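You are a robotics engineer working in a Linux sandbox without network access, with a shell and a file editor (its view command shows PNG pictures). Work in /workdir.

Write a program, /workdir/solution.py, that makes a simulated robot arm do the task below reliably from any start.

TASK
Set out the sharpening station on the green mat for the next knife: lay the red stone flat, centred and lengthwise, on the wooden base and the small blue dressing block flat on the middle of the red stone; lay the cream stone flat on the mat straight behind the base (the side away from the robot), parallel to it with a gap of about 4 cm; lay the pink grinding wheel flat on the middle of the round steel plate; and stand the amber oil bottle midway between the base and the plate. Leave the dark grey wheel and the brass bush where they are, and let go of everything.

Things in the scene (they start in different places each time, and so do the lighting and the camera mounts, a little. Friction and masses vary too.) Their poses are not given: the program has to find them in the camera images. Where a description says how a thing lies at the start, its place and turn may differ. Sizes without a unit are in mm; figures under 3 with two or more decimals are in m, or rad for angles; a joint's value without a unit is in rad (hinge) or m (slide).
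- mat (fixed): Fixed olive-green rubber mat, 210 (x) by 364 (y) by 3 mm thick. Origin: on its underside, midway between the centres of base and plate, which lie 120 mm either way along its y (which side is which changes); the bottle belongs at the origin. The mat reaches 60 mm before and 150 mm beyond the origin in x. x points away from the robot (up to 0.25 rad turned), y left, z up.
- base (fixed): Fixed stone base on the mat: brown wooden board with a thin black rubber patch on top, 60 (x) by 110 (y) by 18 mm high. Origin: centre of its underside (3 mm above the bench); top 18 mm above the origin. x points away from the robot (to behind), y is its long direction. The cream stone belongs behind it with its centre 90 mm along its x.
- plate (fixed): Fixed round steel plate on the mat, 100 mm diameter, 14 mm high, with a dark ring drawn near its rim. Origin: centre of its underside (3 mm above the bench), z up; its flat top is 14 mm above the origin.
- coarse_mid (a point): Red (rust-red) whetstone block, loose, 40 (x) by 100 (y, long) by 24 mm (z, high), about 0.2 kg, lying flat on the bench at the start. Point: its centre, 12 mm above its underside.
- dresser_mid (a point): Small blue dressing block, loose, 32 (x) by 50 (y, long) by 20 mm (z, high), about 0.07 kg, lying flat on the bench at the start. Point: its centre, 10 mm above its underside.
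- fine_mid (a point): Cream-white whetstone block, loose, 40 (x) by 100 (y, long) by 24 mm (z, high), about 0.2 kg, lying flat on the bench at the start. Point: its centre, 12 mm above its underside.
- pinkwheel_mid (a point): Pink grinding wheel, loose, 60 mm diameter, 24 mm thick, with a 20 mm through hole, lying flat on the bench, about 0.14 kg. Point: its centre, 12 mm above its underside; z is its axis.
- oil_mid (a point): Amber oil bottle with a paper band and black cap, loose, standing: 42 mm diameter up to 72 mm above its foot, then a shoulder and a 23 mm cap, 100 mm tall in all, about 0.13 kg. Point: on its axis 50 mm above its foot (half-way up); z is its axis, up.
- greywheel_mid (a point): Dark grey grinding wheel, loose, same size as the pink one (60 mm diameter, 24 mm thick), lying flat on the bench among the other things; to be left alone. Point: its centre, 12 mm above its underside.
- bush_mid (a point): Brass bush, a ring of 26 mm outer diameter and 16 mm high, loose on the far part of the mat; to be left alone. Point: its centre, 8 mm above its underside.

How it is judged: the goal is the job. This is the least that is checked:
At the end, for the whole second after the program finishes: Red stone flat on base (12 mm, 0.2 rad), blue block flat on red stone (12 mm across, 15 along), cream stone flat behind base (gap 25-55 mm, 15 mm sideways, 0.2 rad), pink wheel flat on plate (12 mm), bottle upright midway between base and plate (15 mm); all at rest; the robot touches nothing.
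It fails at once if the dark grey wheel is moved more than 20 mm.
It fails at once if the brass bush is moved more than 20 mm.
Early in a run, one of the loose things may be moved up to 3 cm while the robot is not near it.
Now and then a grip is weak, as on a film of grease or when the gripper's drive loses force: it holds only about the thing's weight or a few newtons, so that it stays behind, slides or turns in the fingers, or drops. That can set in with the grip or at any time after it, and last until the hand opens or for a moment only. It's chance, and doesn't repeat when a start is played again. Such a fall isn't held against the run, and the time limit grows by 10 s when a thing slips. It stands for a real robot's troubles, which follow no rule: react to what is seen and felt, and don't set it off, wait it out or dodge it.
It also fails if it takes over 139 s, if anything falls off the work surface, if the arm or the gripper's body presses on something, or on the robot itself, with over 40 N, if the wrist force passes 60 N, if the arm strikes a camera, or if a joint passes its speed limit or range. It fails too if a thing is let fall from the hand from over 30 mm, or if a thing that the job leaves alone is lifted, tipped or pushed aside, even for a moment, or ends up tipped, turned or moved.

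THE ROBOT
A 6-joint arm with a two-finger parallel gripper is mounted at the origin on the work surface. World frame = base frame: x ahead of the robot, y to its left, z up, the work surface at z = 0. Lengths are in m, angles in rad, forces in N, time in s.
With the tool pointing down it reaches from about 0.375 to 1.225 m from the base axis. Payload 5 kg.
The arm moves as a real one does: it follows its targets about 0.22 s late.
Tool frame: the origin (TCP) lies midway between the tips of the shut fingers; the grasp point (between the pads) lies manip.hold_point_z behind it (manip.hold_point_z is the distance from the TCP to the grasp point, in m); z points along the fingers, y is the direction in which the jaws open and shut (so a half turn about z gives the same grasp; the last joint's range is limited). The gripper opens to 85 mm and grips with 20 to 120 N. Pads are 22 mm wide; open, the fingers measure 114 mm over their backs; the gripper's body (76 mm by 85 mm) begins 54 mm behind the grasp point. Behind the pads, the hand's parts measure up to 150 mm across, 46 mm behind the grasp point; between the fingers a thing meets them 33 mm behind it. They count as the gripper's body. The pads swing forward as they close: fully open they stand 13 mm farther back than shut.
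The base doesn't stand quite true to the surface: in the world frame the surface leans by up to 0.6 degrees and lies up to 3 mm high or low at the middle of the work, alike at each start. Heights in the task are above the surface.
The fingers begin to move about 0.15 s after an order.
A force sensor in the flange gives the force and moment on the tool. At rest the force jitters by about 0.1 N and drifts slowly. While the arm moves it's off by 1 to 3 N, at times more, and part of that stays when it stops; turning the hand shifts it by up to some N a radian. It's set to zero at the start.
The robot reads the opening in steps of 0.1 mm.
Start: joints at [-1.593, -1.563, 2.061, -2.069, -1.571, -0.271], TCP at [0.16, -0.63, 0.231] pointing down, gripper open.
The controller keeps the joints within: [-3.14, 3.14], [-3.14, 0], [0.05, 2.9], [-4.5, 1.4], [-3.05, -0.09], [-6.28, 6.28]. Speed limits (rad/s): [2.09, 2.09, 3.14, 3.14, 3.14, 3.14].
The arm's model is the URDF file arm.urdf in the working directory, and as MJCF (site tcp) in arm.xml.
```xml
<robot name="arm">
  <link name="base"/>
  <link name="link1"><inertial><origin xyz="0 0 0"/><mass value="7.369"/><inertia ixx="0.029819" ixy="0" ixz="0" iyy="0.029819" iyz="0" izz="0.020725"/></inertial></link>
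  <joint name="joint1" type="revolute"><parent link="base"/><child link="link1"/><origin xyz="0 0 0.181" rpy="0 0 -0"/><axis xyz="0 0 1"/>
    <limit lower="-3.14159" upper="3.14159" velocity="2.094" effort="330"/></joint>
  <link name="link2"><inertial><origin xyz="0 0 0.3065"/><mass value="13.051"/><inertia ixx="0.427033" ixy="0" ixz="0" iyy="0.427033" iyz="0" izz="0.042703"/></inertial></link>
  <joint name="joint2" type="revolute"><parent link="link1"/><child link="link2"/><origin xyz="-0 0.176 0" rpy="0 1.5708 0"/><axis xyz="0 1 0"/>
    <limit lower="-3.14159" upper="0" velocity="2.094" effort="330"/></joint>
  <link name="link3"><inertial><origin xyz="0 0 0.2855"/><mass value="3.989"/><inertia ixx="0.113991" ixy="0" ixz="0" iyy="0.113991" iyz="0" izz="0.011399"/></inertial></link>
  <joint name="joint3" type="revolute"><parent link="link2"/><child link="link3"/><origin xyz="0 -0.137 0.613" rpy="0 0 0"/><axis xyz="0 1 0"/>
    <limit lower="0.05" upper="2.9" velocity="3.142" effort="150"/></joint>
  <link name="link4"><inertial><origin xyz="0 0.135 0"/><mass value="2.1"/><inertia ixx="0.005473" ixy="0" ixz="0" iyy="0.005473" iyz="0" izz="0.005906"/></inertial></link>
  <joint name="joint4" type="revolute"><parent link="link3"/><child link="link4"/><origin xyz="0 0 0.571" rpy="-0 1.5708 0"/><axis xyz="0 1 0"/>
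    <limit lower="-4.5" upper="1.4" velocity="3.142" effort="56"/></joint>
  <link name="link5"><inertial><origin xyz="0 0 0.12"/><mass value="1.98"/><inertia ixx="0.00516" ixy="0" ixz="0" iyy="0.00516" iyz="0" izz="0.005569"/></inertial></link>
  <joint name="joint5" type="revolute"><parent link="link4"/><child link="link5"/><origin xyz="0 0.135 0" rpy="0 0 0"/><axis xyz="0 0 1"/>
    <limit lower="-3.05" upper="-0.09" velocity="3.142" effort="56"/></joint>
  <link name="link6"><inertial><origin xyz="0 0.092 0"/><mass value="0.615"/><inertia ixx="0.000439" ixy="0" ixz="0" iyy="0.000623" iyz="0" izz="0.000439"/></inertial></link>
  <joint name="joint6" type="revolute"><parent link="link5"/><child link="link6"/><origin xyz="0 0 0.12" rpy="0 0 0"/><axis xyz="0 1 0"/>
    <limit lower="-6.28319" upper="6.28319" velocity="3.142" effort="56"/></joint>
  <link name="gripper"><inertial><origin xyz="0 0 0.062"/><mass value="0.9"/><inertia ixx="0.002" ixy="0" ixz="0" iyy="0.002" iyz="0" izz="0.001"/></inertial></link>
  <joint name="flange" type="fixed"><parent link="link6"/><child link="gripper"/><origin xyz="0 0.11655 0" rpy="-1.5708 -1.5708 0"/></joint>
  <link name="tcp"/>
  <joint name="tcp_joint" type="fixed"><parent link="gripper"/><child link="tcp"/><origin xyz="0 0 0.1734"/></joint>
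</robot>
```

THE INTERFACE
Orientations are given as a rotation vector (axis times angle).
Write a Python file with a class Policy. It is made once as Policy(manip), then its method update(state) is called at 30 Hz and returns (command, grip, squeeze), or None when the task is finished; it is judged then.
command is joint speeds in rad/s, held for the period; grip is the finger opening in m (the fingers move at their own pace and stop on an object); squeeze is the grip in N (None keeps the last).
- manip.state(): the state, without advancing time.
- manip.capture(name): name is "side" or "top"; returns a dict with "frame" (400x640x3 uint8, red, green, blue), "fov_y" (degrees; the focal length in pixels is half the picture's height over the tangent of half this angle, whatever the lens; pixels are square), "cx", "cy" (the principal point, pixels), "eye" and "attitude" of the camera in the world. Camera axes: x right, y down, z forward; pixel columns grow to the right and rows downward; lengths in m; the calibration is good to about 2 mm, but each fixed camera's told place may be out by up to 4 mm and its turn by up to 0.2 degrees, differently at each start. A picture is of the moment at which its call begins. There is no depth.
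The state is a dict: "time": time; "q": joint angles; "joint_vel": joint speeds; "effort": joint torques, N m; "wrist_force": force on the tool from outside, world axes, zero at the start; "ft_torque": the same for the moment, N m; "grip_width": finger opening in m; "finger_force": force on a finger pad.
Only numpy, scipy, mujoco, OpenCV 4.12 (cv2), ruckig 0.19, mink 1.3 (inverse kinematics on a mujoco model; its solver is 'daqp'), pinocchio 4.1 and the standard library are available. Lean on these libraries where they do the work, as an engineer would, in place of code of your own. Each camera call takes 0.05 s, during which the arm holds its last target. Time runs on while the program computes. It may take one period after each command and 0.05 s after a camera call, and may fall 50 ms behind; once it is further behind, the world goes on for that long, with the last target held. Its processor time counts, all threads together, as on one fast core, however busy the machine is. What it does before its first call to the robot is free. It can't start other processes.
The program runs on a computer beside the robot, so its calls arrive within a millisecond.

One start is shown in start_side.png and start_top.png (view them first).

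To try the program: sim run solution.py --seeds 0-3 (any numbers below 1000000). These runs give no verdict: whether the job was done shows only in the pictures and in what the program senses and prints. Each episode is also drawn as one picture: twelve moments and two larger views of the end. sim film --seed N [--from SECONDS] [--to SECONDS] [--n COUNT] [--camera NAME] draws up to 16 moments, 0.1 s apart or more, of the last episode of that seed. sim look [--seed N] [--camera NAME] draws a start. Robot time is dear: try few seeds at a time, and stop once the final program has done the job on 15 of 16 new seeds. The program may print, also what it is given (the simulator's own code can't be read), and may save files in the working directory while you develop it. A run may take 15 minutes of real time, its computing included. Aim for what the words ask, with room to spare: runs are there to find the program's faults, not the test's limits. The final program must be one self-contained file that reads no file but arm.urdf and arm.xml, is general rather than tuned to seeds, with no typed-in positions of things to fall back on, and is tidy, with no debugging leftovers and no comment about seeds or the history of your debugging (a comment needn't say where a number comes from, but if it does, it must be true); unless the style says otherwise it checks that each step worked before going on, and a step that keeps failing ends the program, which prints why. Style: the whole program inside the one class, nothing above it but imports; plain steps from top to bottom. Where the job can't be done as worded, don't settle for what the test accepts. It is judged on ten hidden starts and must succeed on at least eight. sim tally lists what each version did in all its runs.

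View /workdir/start_side.png

View /workdir/start_top.png

```bash
cd /workdir; ls -la; cat arm.xml; sim --help; nproc; python -V
```

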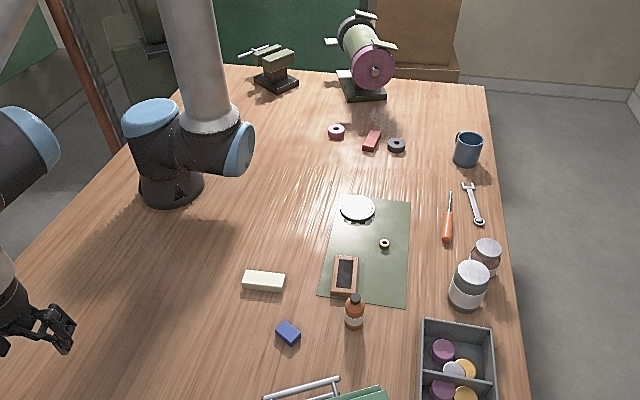

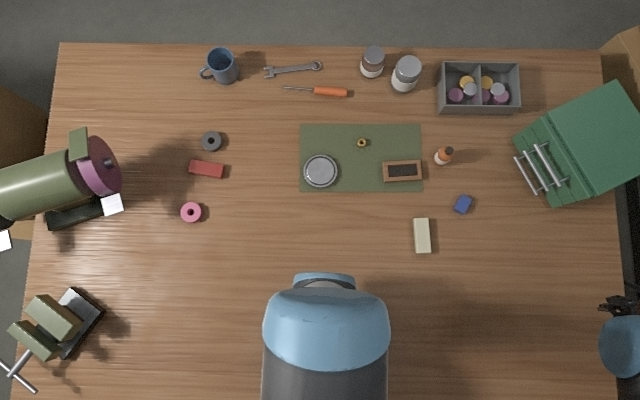

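```text
total 740
drwxr-xr-x  3 agent agent   4096 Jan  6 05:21 .
drwxr-xr-x 23 root  root    4096 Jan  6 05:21 ..
-rw-r--r--  1 agent agent   2861 Jan  1  1970 arm.urdf
-rw-r--r--  1 agent agent   1916 Jan  1  1970 arm.xml
drwxr-xr-x  2 agent agent   4096 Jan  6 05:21 pics
-rw-r--r--  1 agent agent 394443 Jan  1  1970 start_side.png
-rw-r--r--  1 agent agent 339921 Jan  1  1970 start_top.png
<mujoco model="arm">
  <compiler angle="radian" eulerseq="XYZ"/>
  <worldbody>
    <body name="link1" pos="0 0 0.181" euler="0 0 -0">
      <joint name="joint1" axis="0 0 1" range="-3.14159 3.14159" armature="7.38"/>
      <inertial pos="0 0 0" mass="7.369" fullinertia="0.029819 0.029819 0.020725 0 0 0"/>
      <body name="link2" pos="-0 0.176 0" euler="0 1.5708 0">
        <joint name="joint2" axis="0 1 0" range="-3.14159 0" armature="7.38"/>
        <inertial pos="0 0 0.3065" mass="13.051" fullinertia="0.427033 0.427033 0.042703 0 0 0"/>
        <body name="link3" pos="0 -0.137 0.613" euler="0 0 0">
          <joint name="joint3" axis="0 1 0" range="0.05 2.9" armature="2.77"/>
          <inertial pos="0 0 0.2855" mass="3.989" fullinertia="0.113991 0.113991 0.011399 0 0 0"/>
          <body name="link4" pos="0 0 0.571" euler="-0 1.5708 0">
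            <joint name="joint4" axis="0 1 0" range="-4.5 1.4" armature="0.847"/>
            <inertial pos="0 0.135 0" mass="2.1" fullinertia="0.005473 0.005473 0.005906 0 0 0"/>
            <body name="link5" pos="0 0.135 0" euler="0 0 0">
              <joint name="joint5" axis="0 0 1" range="-3.05 -0.09" armature="0.839"/>
              <inertial pos="0 0 0.12" mass="1.98" fullinertia="0.00516 0.00516 0.005569 0 0 0"/>
              <body name="link6" pos="0 0 0.12" euler="0 0 0">
                <joint name="joint6" axis="0 1 0" range="-6.28319 6.28319" armature="0.833"/>
                <inertial pos="0 0.092 0" mass="0.615" fullinertia="0.000439 0.000623 0.000439 0 0 0"/>
                <body name="gripper" pos="0 0.11655 0" euler="-1.5708 -1.5708 0">
                  <inertial pos="0 0 0.062" mass="0.9" diaginertia="0.002 0.002 0.001"/>
                  <site name="tcp" pos="0 0 0.1734"/>
                </body>
              </body>
            </body>
          </body>
        </body>
      </body>
    </body>
  </worldbody>
</mujoco>usage: sim [-h] {run,look,film,tally} ...

positional arguments:
  {run,look,film,tally}

options:
  -h, --help            show this help message and exit
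4
Python 3.13.15
```

```bash
cd /workdir; sim run --help; sim look --help; sim film --help; sim tally --help
mkdir -p dev data
cat > dev/grab.py <<'E'
import numpy as np, pickle, time, os
class Policy:
    def __init__(s, manip):
        s.m=manip
        print([a for a in dir(manip) if not a.startswith('_')], manip.hold_point_z)
        d={n:[manip.capture(n) for _ in range(2)] for n in ('top','side')}
        for n in d: print(n,{k:v for k,v in d[n][0].items() if k!='frame'})
        print(manip.state())
        pickle.dump(d,open('data/g_%d.pkl'%time.time_ns(),'wb'))
    def update(s, st): return None
E
sim run dev/grab.py --seeds 0-1; ls data pics
```

```text
usage: sim run [-h] [--seeds SEEDS] [--film] program

positional arguments:
  program

options:
  -h, --help     show this help message and exit
  --seeds SEEDS
  --film
usage: sim look [-h] [--seed SEED] [--camera CAMERA]

options:
  -h, --help       show this help message and exit
  --seed SEED
  --camera CAMERA
usage: sim film [-h] [--seed SEED] [--from START] [--to STOP] [--n N]
                [--camera CAMERA]

options:
  -h, --help       show this help message and exit
  --seed SEED
  --from START
  --to STOP
  --n N
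  --camera CAMERA
usage: sim tally [-h] [program]

positional arguments:
  program

options:
  -h, --help  show this help message and exit
seed 0: ran (1.5 s)
  peaks (forces smoothed over 0.04 s; joint_speed as a share of its limit): {'wrist_N': 0.03, 'joint_speed': 0.0}
  printed:
    ['MotionError', 'capture', 'hold_point_z', 'state'] 0.0187
    top {'fov_y': 51.25899687233229, 'cx': 320.16485781552984, 'cy': 199.64537026183783, 'eye': array([ 0.26403406, -0.01432068,  1.17886486]), 'attitude': array([-2.11038866,  2.12279258, -0.21311116])}
    side {'fov_y': 51.133464941417685, 'cx': 323.4931160238452, 'cy': 195.5944674672717, 'eye': array([ 0.62943175, -0.84215726,  0.82619646]), 'attitude': array([-2.30116813, -0.21596719,  0.07052922])}
    {'time': 0.2, 'q': array([-1.59299366, -1.56330013,  2.06119947, -2.06879935, -1.57079641,
           -0.27099965]), 'joint_vel': array([ 1.48736142e-04,  2.79628819e-06, -5.98578729e-04,  5.07049224e-04,
           -1.23265051e-03,  2.01829195e-03]), 'effort': array([-4.68761734e-01, -4.20975697e+01, -4.15041074e+01, -4.11643373e+00,
           -2.36963320e-02, -3.81145562e-03]), 'wrist_force': array([-0.23764149, -0.06880236, -0.2499549 ]), 'ft_torque': array([-0.0042522 , -0.00067233,  0.01195522]), 'finger_force': 0.0, 'grip_width': 0.085396}
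seed 1: ran (1.5 s)
  peaks (forces smoothed over 0.04 s; joint_speed as a share of its limit): {'wrist_N': 0.03, 'joint_speed': 0.0}
  printed:
    ['MotionError', 'capture', 'hold_point_z', 'state'] 0.0187
    top {'fov_y': 51.25899687233229, 'cx': 320.16485781552984, 'cy': 199.64537026183783, 'eye': array([ 0.24878251, -0.00453946,  1.20138112]), 'attitude': array([-2.08880857,  2.13180086, -0.21692897])}
    side {'fov_y': 51.133464941417685, 'cx': 323.4931160238452, 'cy': 195.5944674672717, 'eye': array([ 0.62880501, -0.8276433 ,  0.84039243]), 'attitude': array([-2.31636809, -0.17539534,  0.09060084])}
    {'time': 0.2, 'q': array([-1.59300113, -1.56329438,  2.06120335, -2.0687997 , -1.57080468,
           -0.27100007]), 'joint_vel': array([-5.39186082e-04, -4.70401241e-05, -1.18005303e-04, -6.33480355e-04,
           -9.15061429e-04,  1.03486009e-03]), 'effort': array([-4.67147922e-01, -4.21043174e+01, -4.15041073e+01, -4.11817651e+00,
           -2.44861761e-02, -4.30594186e-03]), 'wrist_force': array([-0.09464376, -0.08311928, -0.17640348]), 'ft_torque': array([ 0.00205289, -0.00220486,  0.00154315]), 'finger_force': 0.0, 'grip_width': 0.085396}
2 run
data:
g_1799212921953264189.pkl
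g_1799212921956779588.pkl

pics:
```

```bash
cd /workdir; sed -i '/print/d' dev/grab.py; sed -i 's/for n in d: .*//' dev/grab.py; cat dev/grab.py; rm data/*; for i in $(seq 0 15); do sim run dev/grab.py --seeds $i >/dev/null; mv data/g_*.pkl data/s$i.pkl; done; ls data
cat > dev/mont.py <<'E'
import pickle,cv2,numpy as np
for n in ('top','side'):
  for k in range(2):
    ims=[pickle.load(open(f'data/s{i}.pkl','rb'))[n][0]['frame'] for i in range(k*8,k*8+8)]
    cv2.imwrite(f'pics/m_{n}{k}.png',np.vstack([np.hstack(ims[j:j+2]) for j in range(0,8,2)])[...,::-1])
E
python dev/mont.py
```

View /workdir/pics/m_top0.png

View /workdir/pics/m_side0.png

View /workdir/pics/m_top1.png

View /workdir/pics/m_side1.png

```text
import numpy as np, pickle, time, os
class Policy:
    def __init__(s, manip):
        s.m=manip
        d={n:[manip.capture(n) for _ in range(2)] for n in ('top','side')}
        pickle.dump(d,open('data/g_%d.pkl'%time.time_ns(),'wb'))
    def update(s, st): return None
s0.pkl
s1.pkl
s10.pkl
s11.pkl
s12.pkl
s13.pkl
s14.pkl
s15.pkl
s2.pkl
s3.pkl
s4.pkl
s5.pkl
s6.pkl
s7.pkl
s8.pkl
s9.pkl
```

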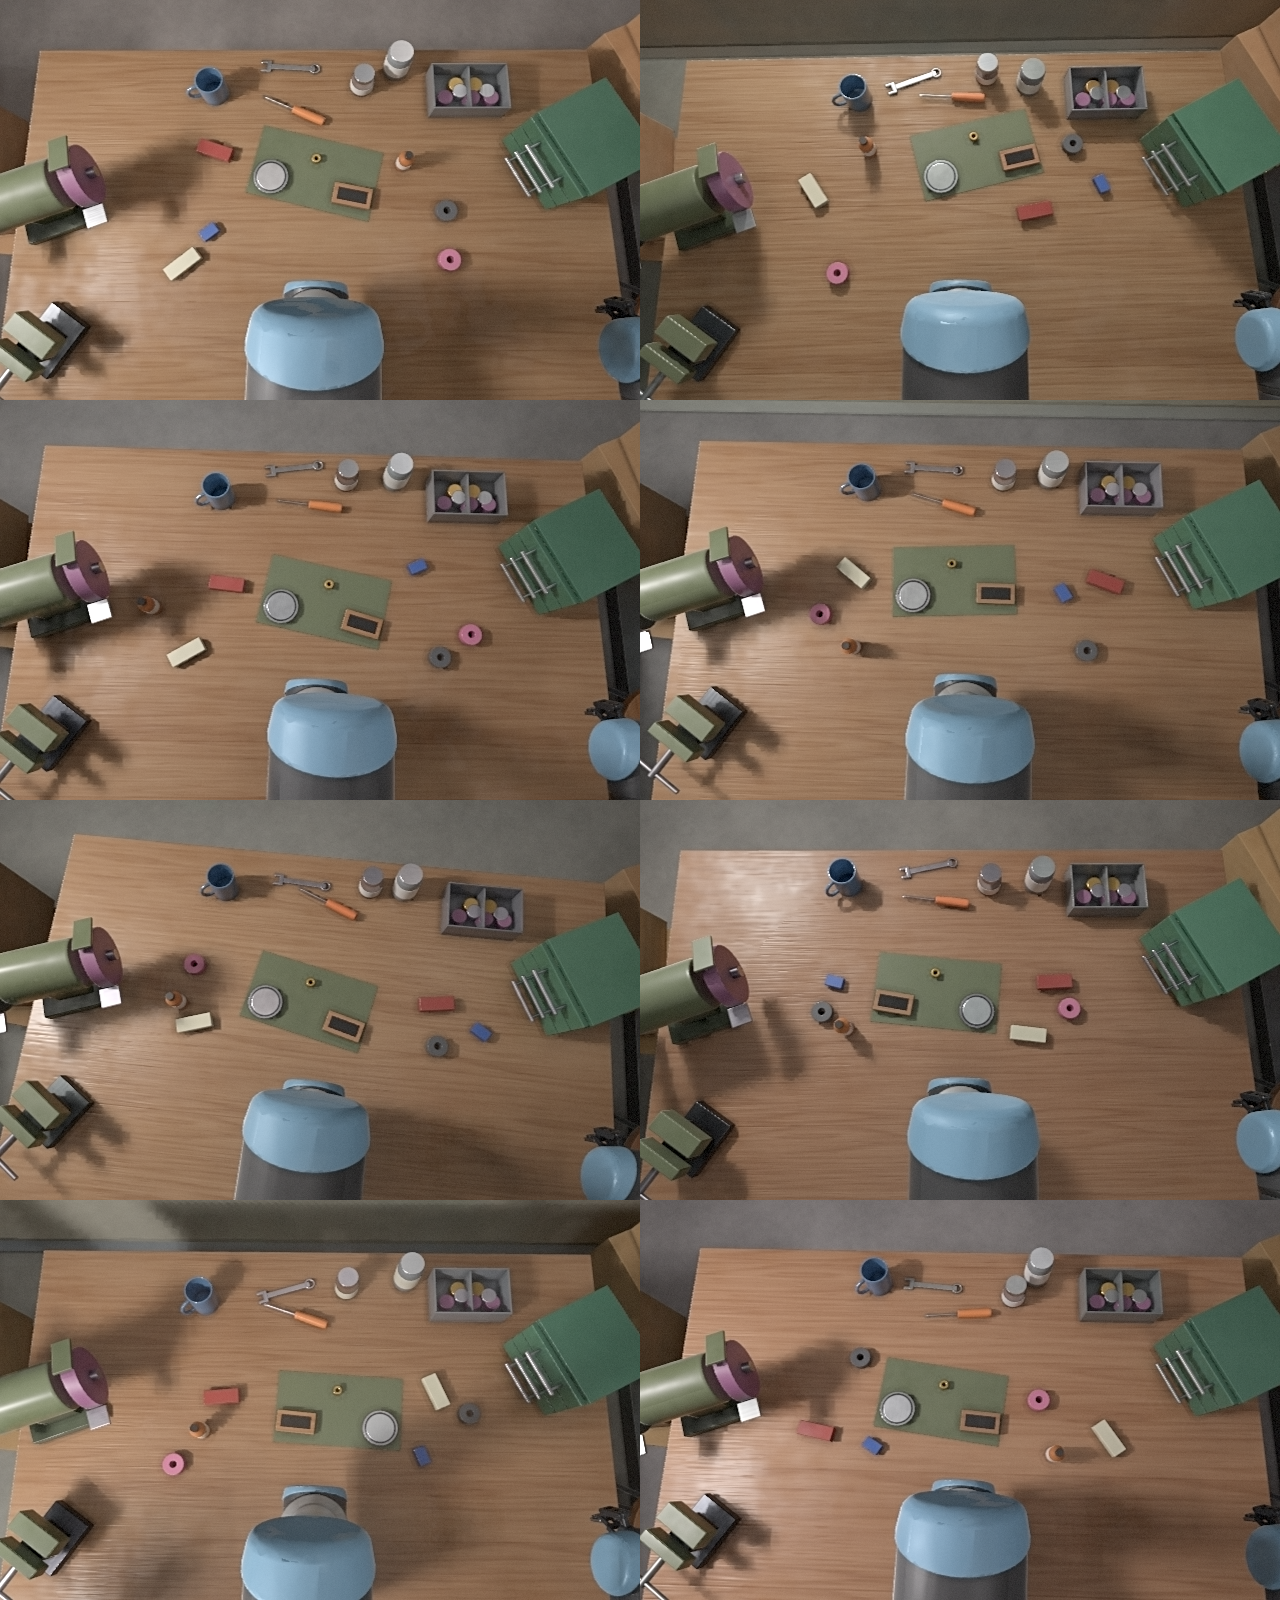

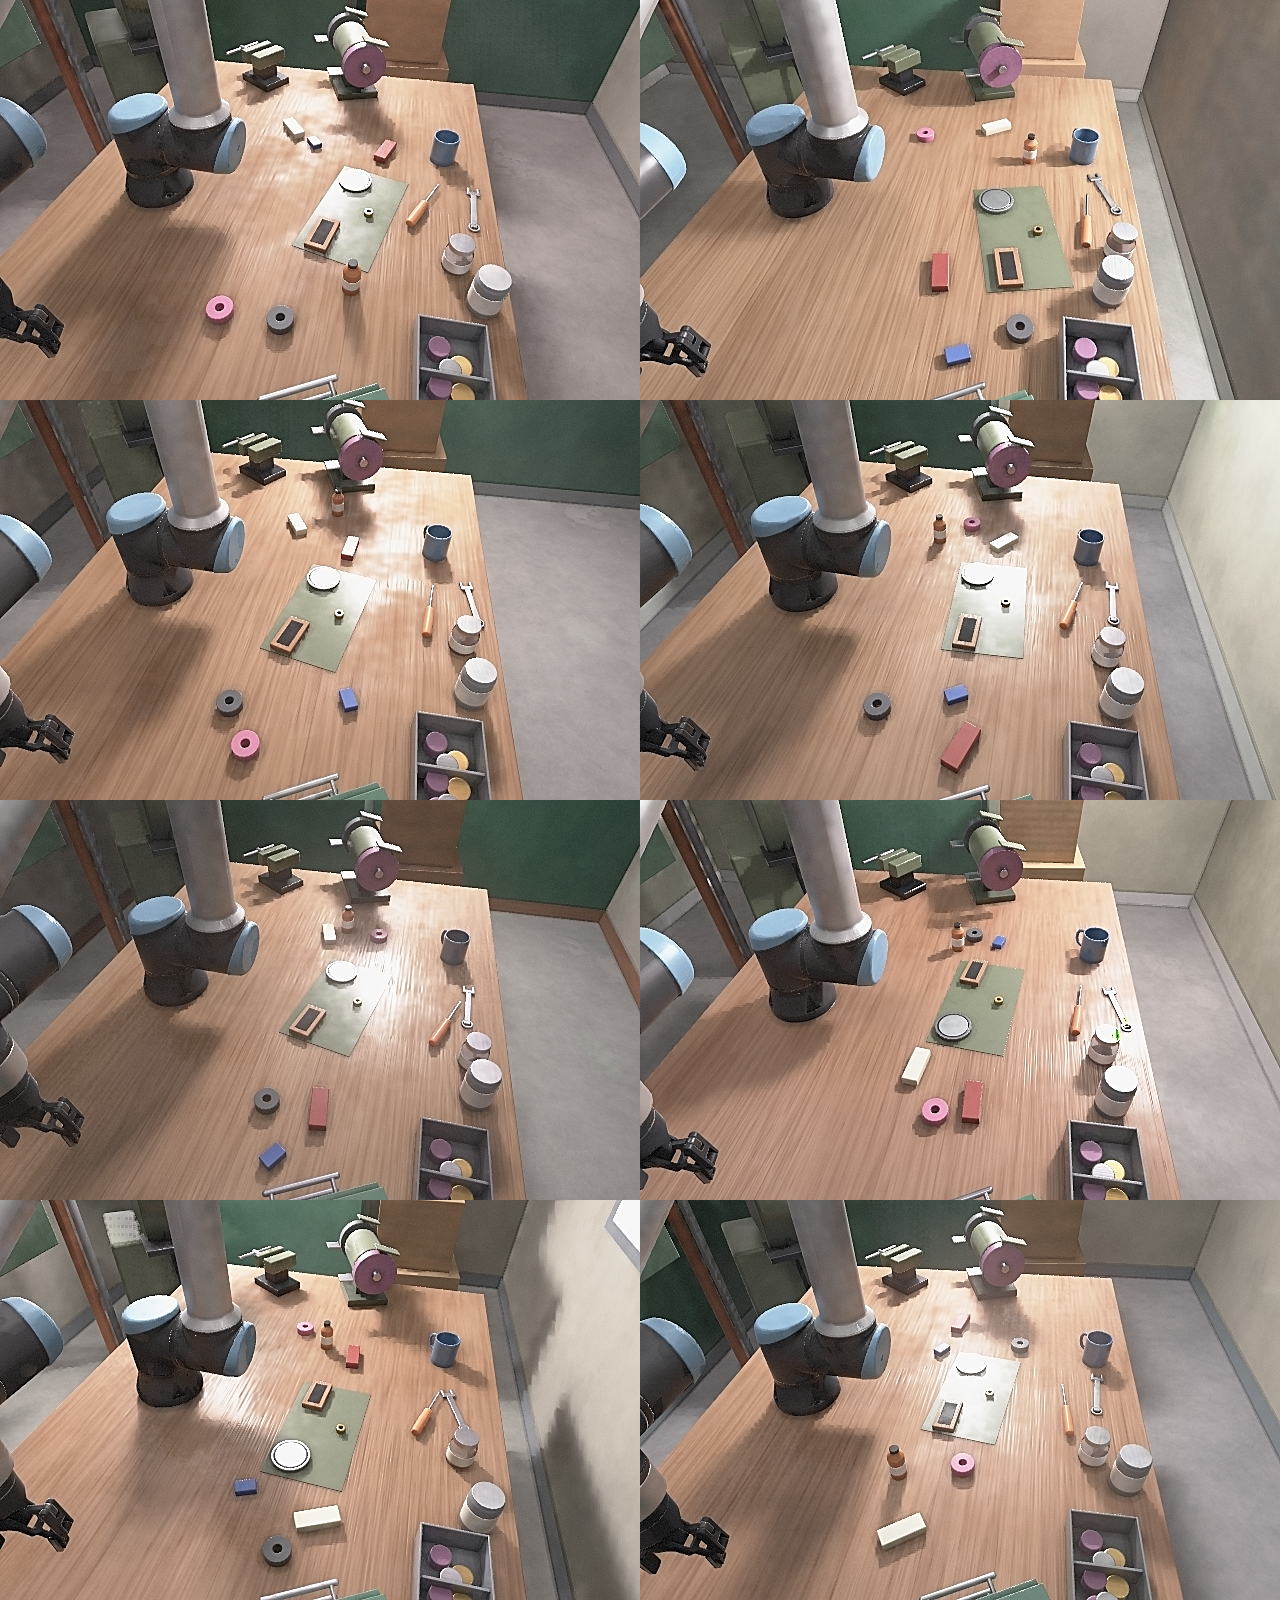

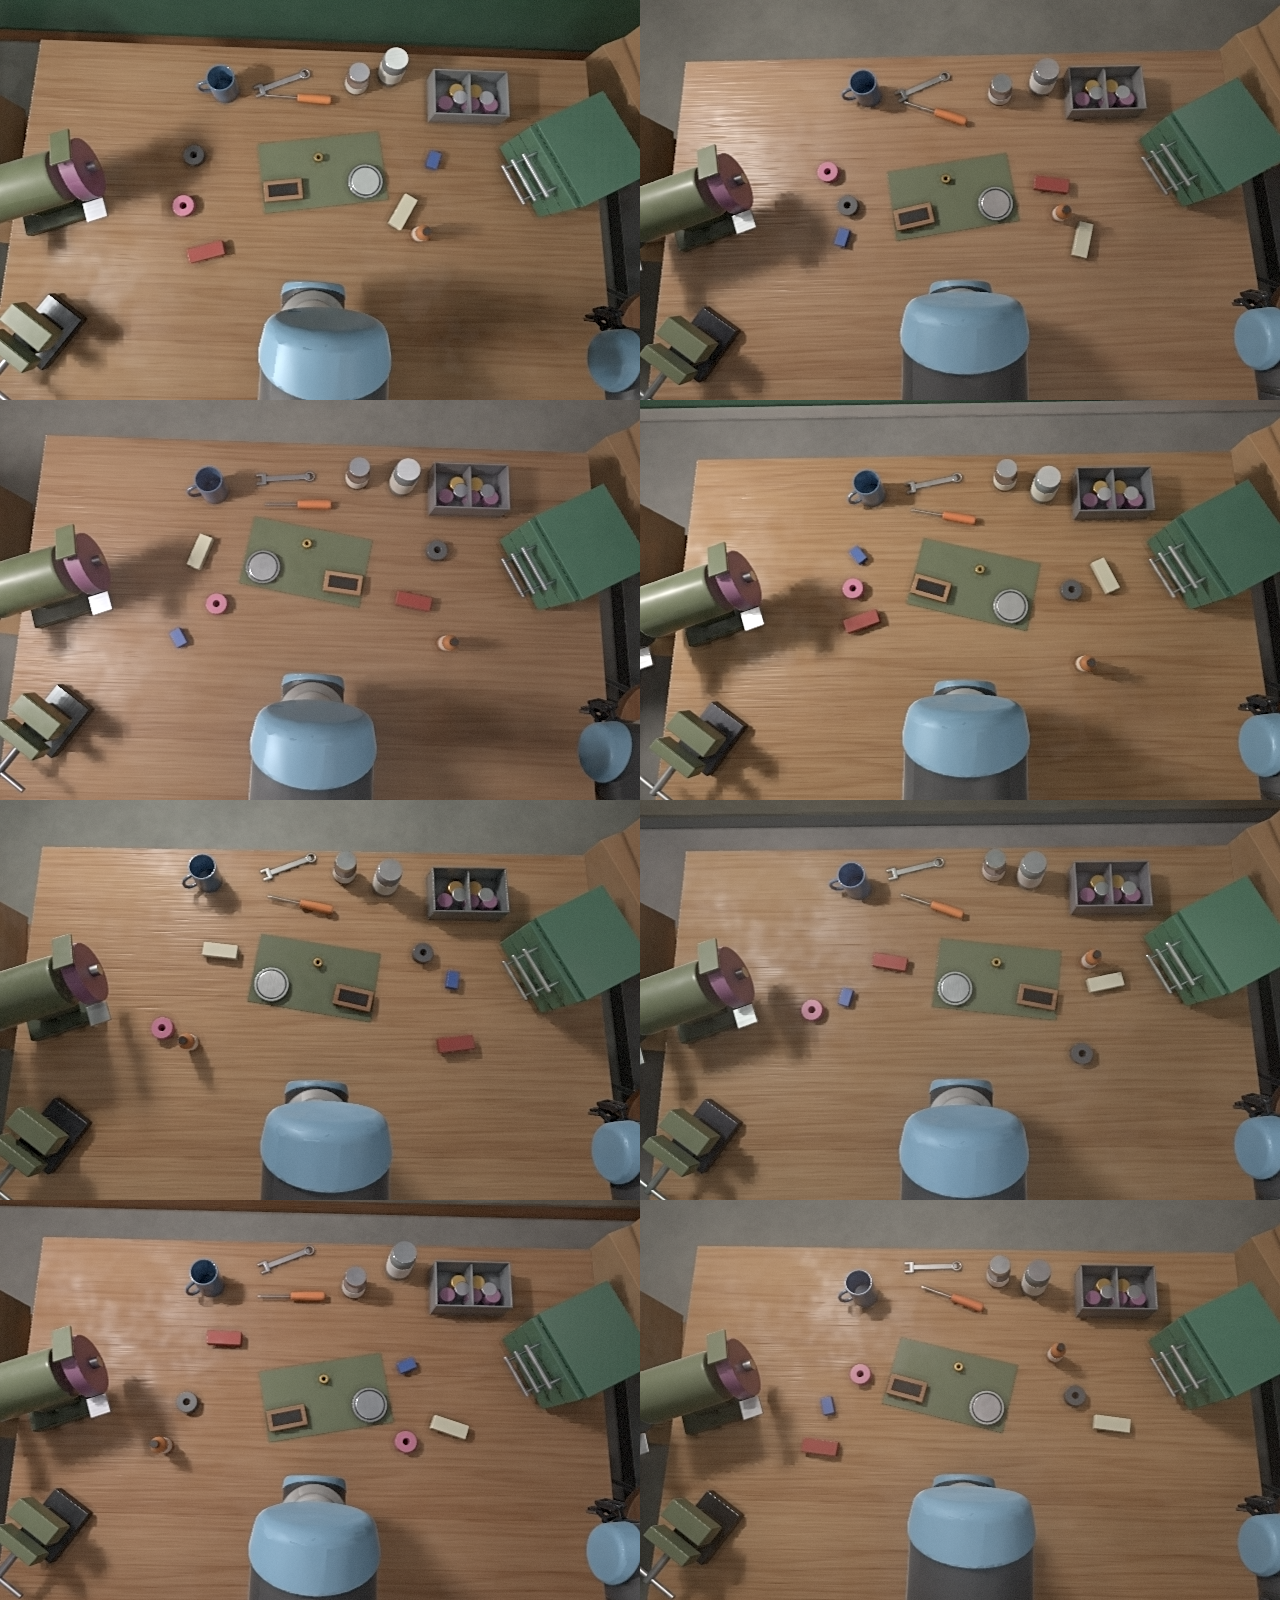

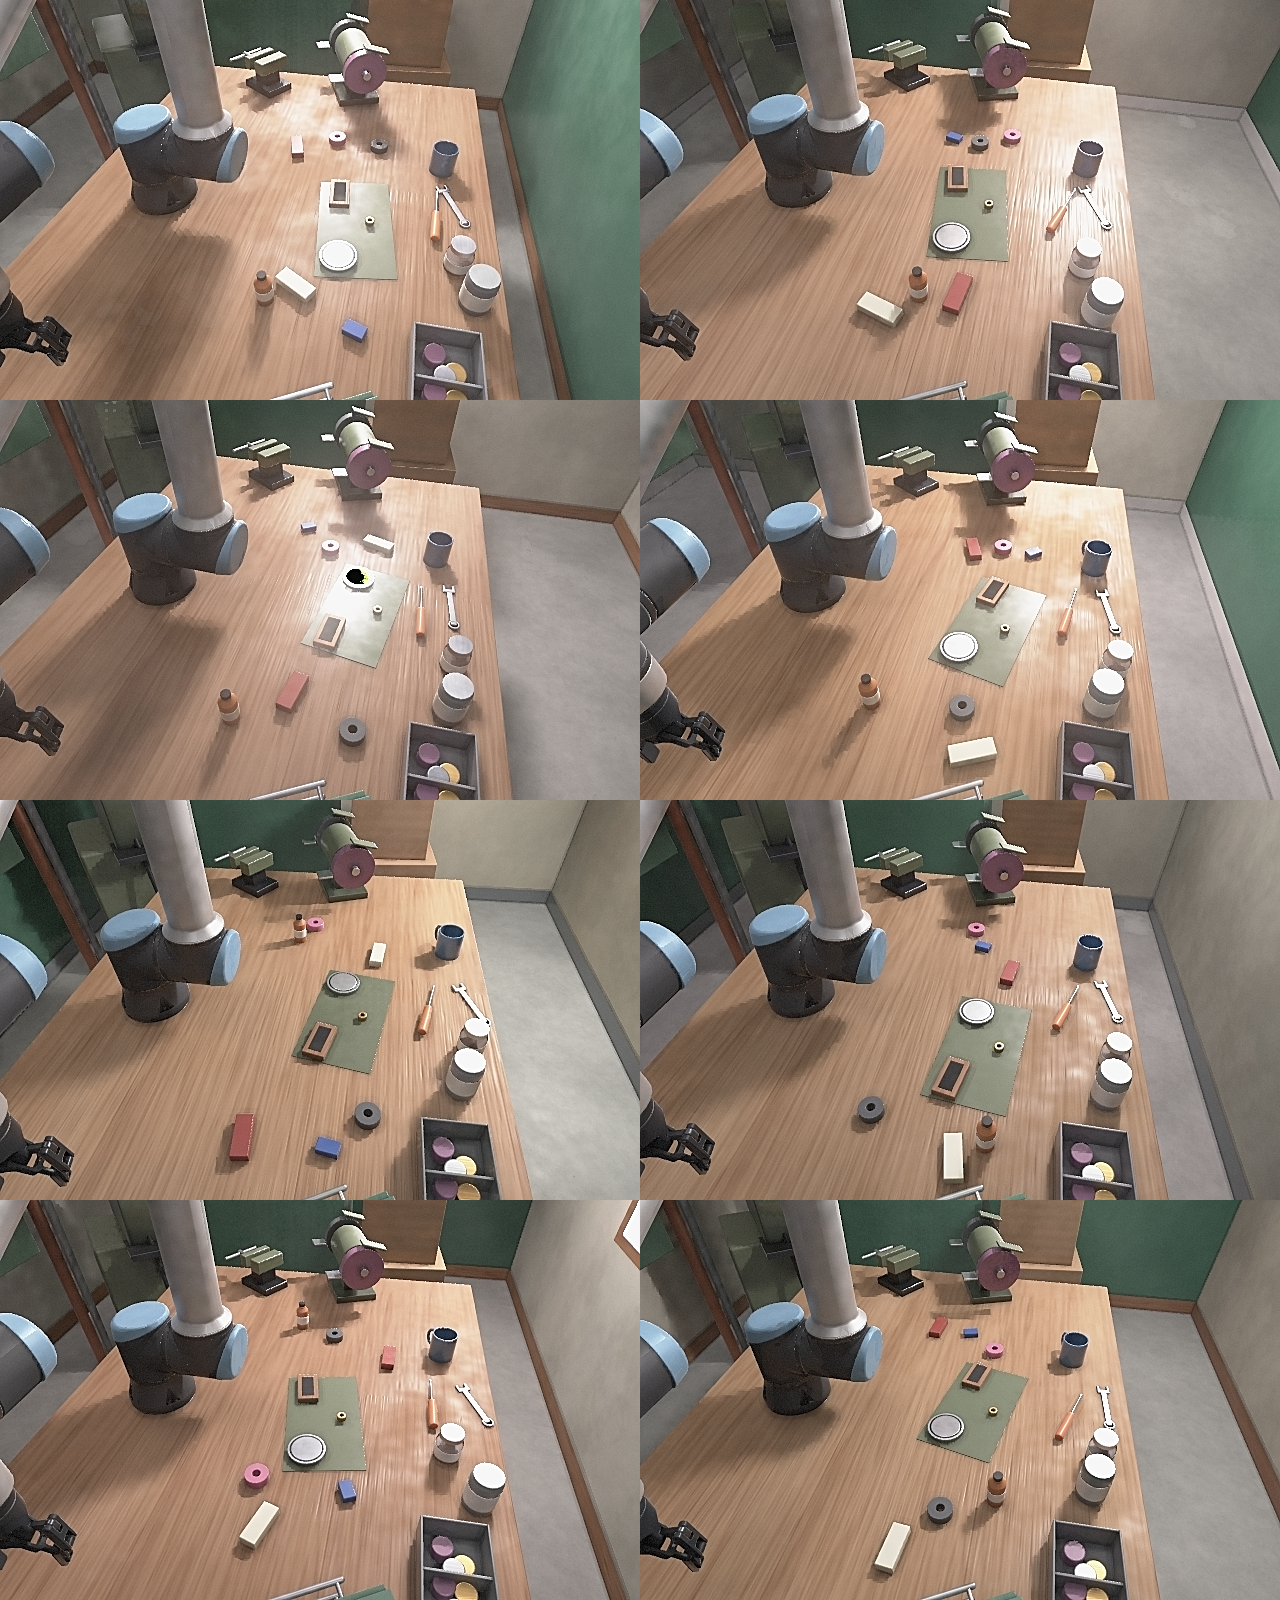

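```bash
cd /workdir; cat > dev/rect.py <<'E'
import pickle,cv2,numpy as np,sys
from scipy.spatial.transform import Rotation as R
def rect(c,z,res=0.001,x=(0.15,0.95),y=(-0.7,0.7)):
    X,Y=np.meshgrid(np.arange(x[1],x[0],-res),np.arange(y[1],y[0],-res),indexing='ij')
    P=(np.stack([X,Y,np.full_like(X,z)],-1)-c['eye'])@R.from_rotvec(c['attitude']).as_matrix()
    f=200/np.tan(np.radians(c['fov_y'])/2)
    return cv2.remap(c['frame'],(c['cx']+f*P[...,0]/P[...,2]).astype('f4'),(c['cy']+f*P[...,1]/P[...,2]).astype('f4'),cv2.INTER_CUBIC)
if __name__=='__main__':
  ims=[]
  for s in (4,5):
    d=pickle.load(open(f'data/s{s}.pkl','rb'))
    im=rect(d['top'][0],0.024)
    for i in range(0,1400,100): im[:,i]//=2
    for i in range(50,800,100): im[i]//=2
    ims.append(im)
    print(np.std(d['top'][0]['frame'].astype(float)-d['top'][1]['frame']))
  cv2.imwrite('pics/r.png',np.vstack(ims)[...,::-1])
E
python dev/rect.py
```

View /workdir/pics/r.png

```text
2.7564486628541167
2.7904133000297
```

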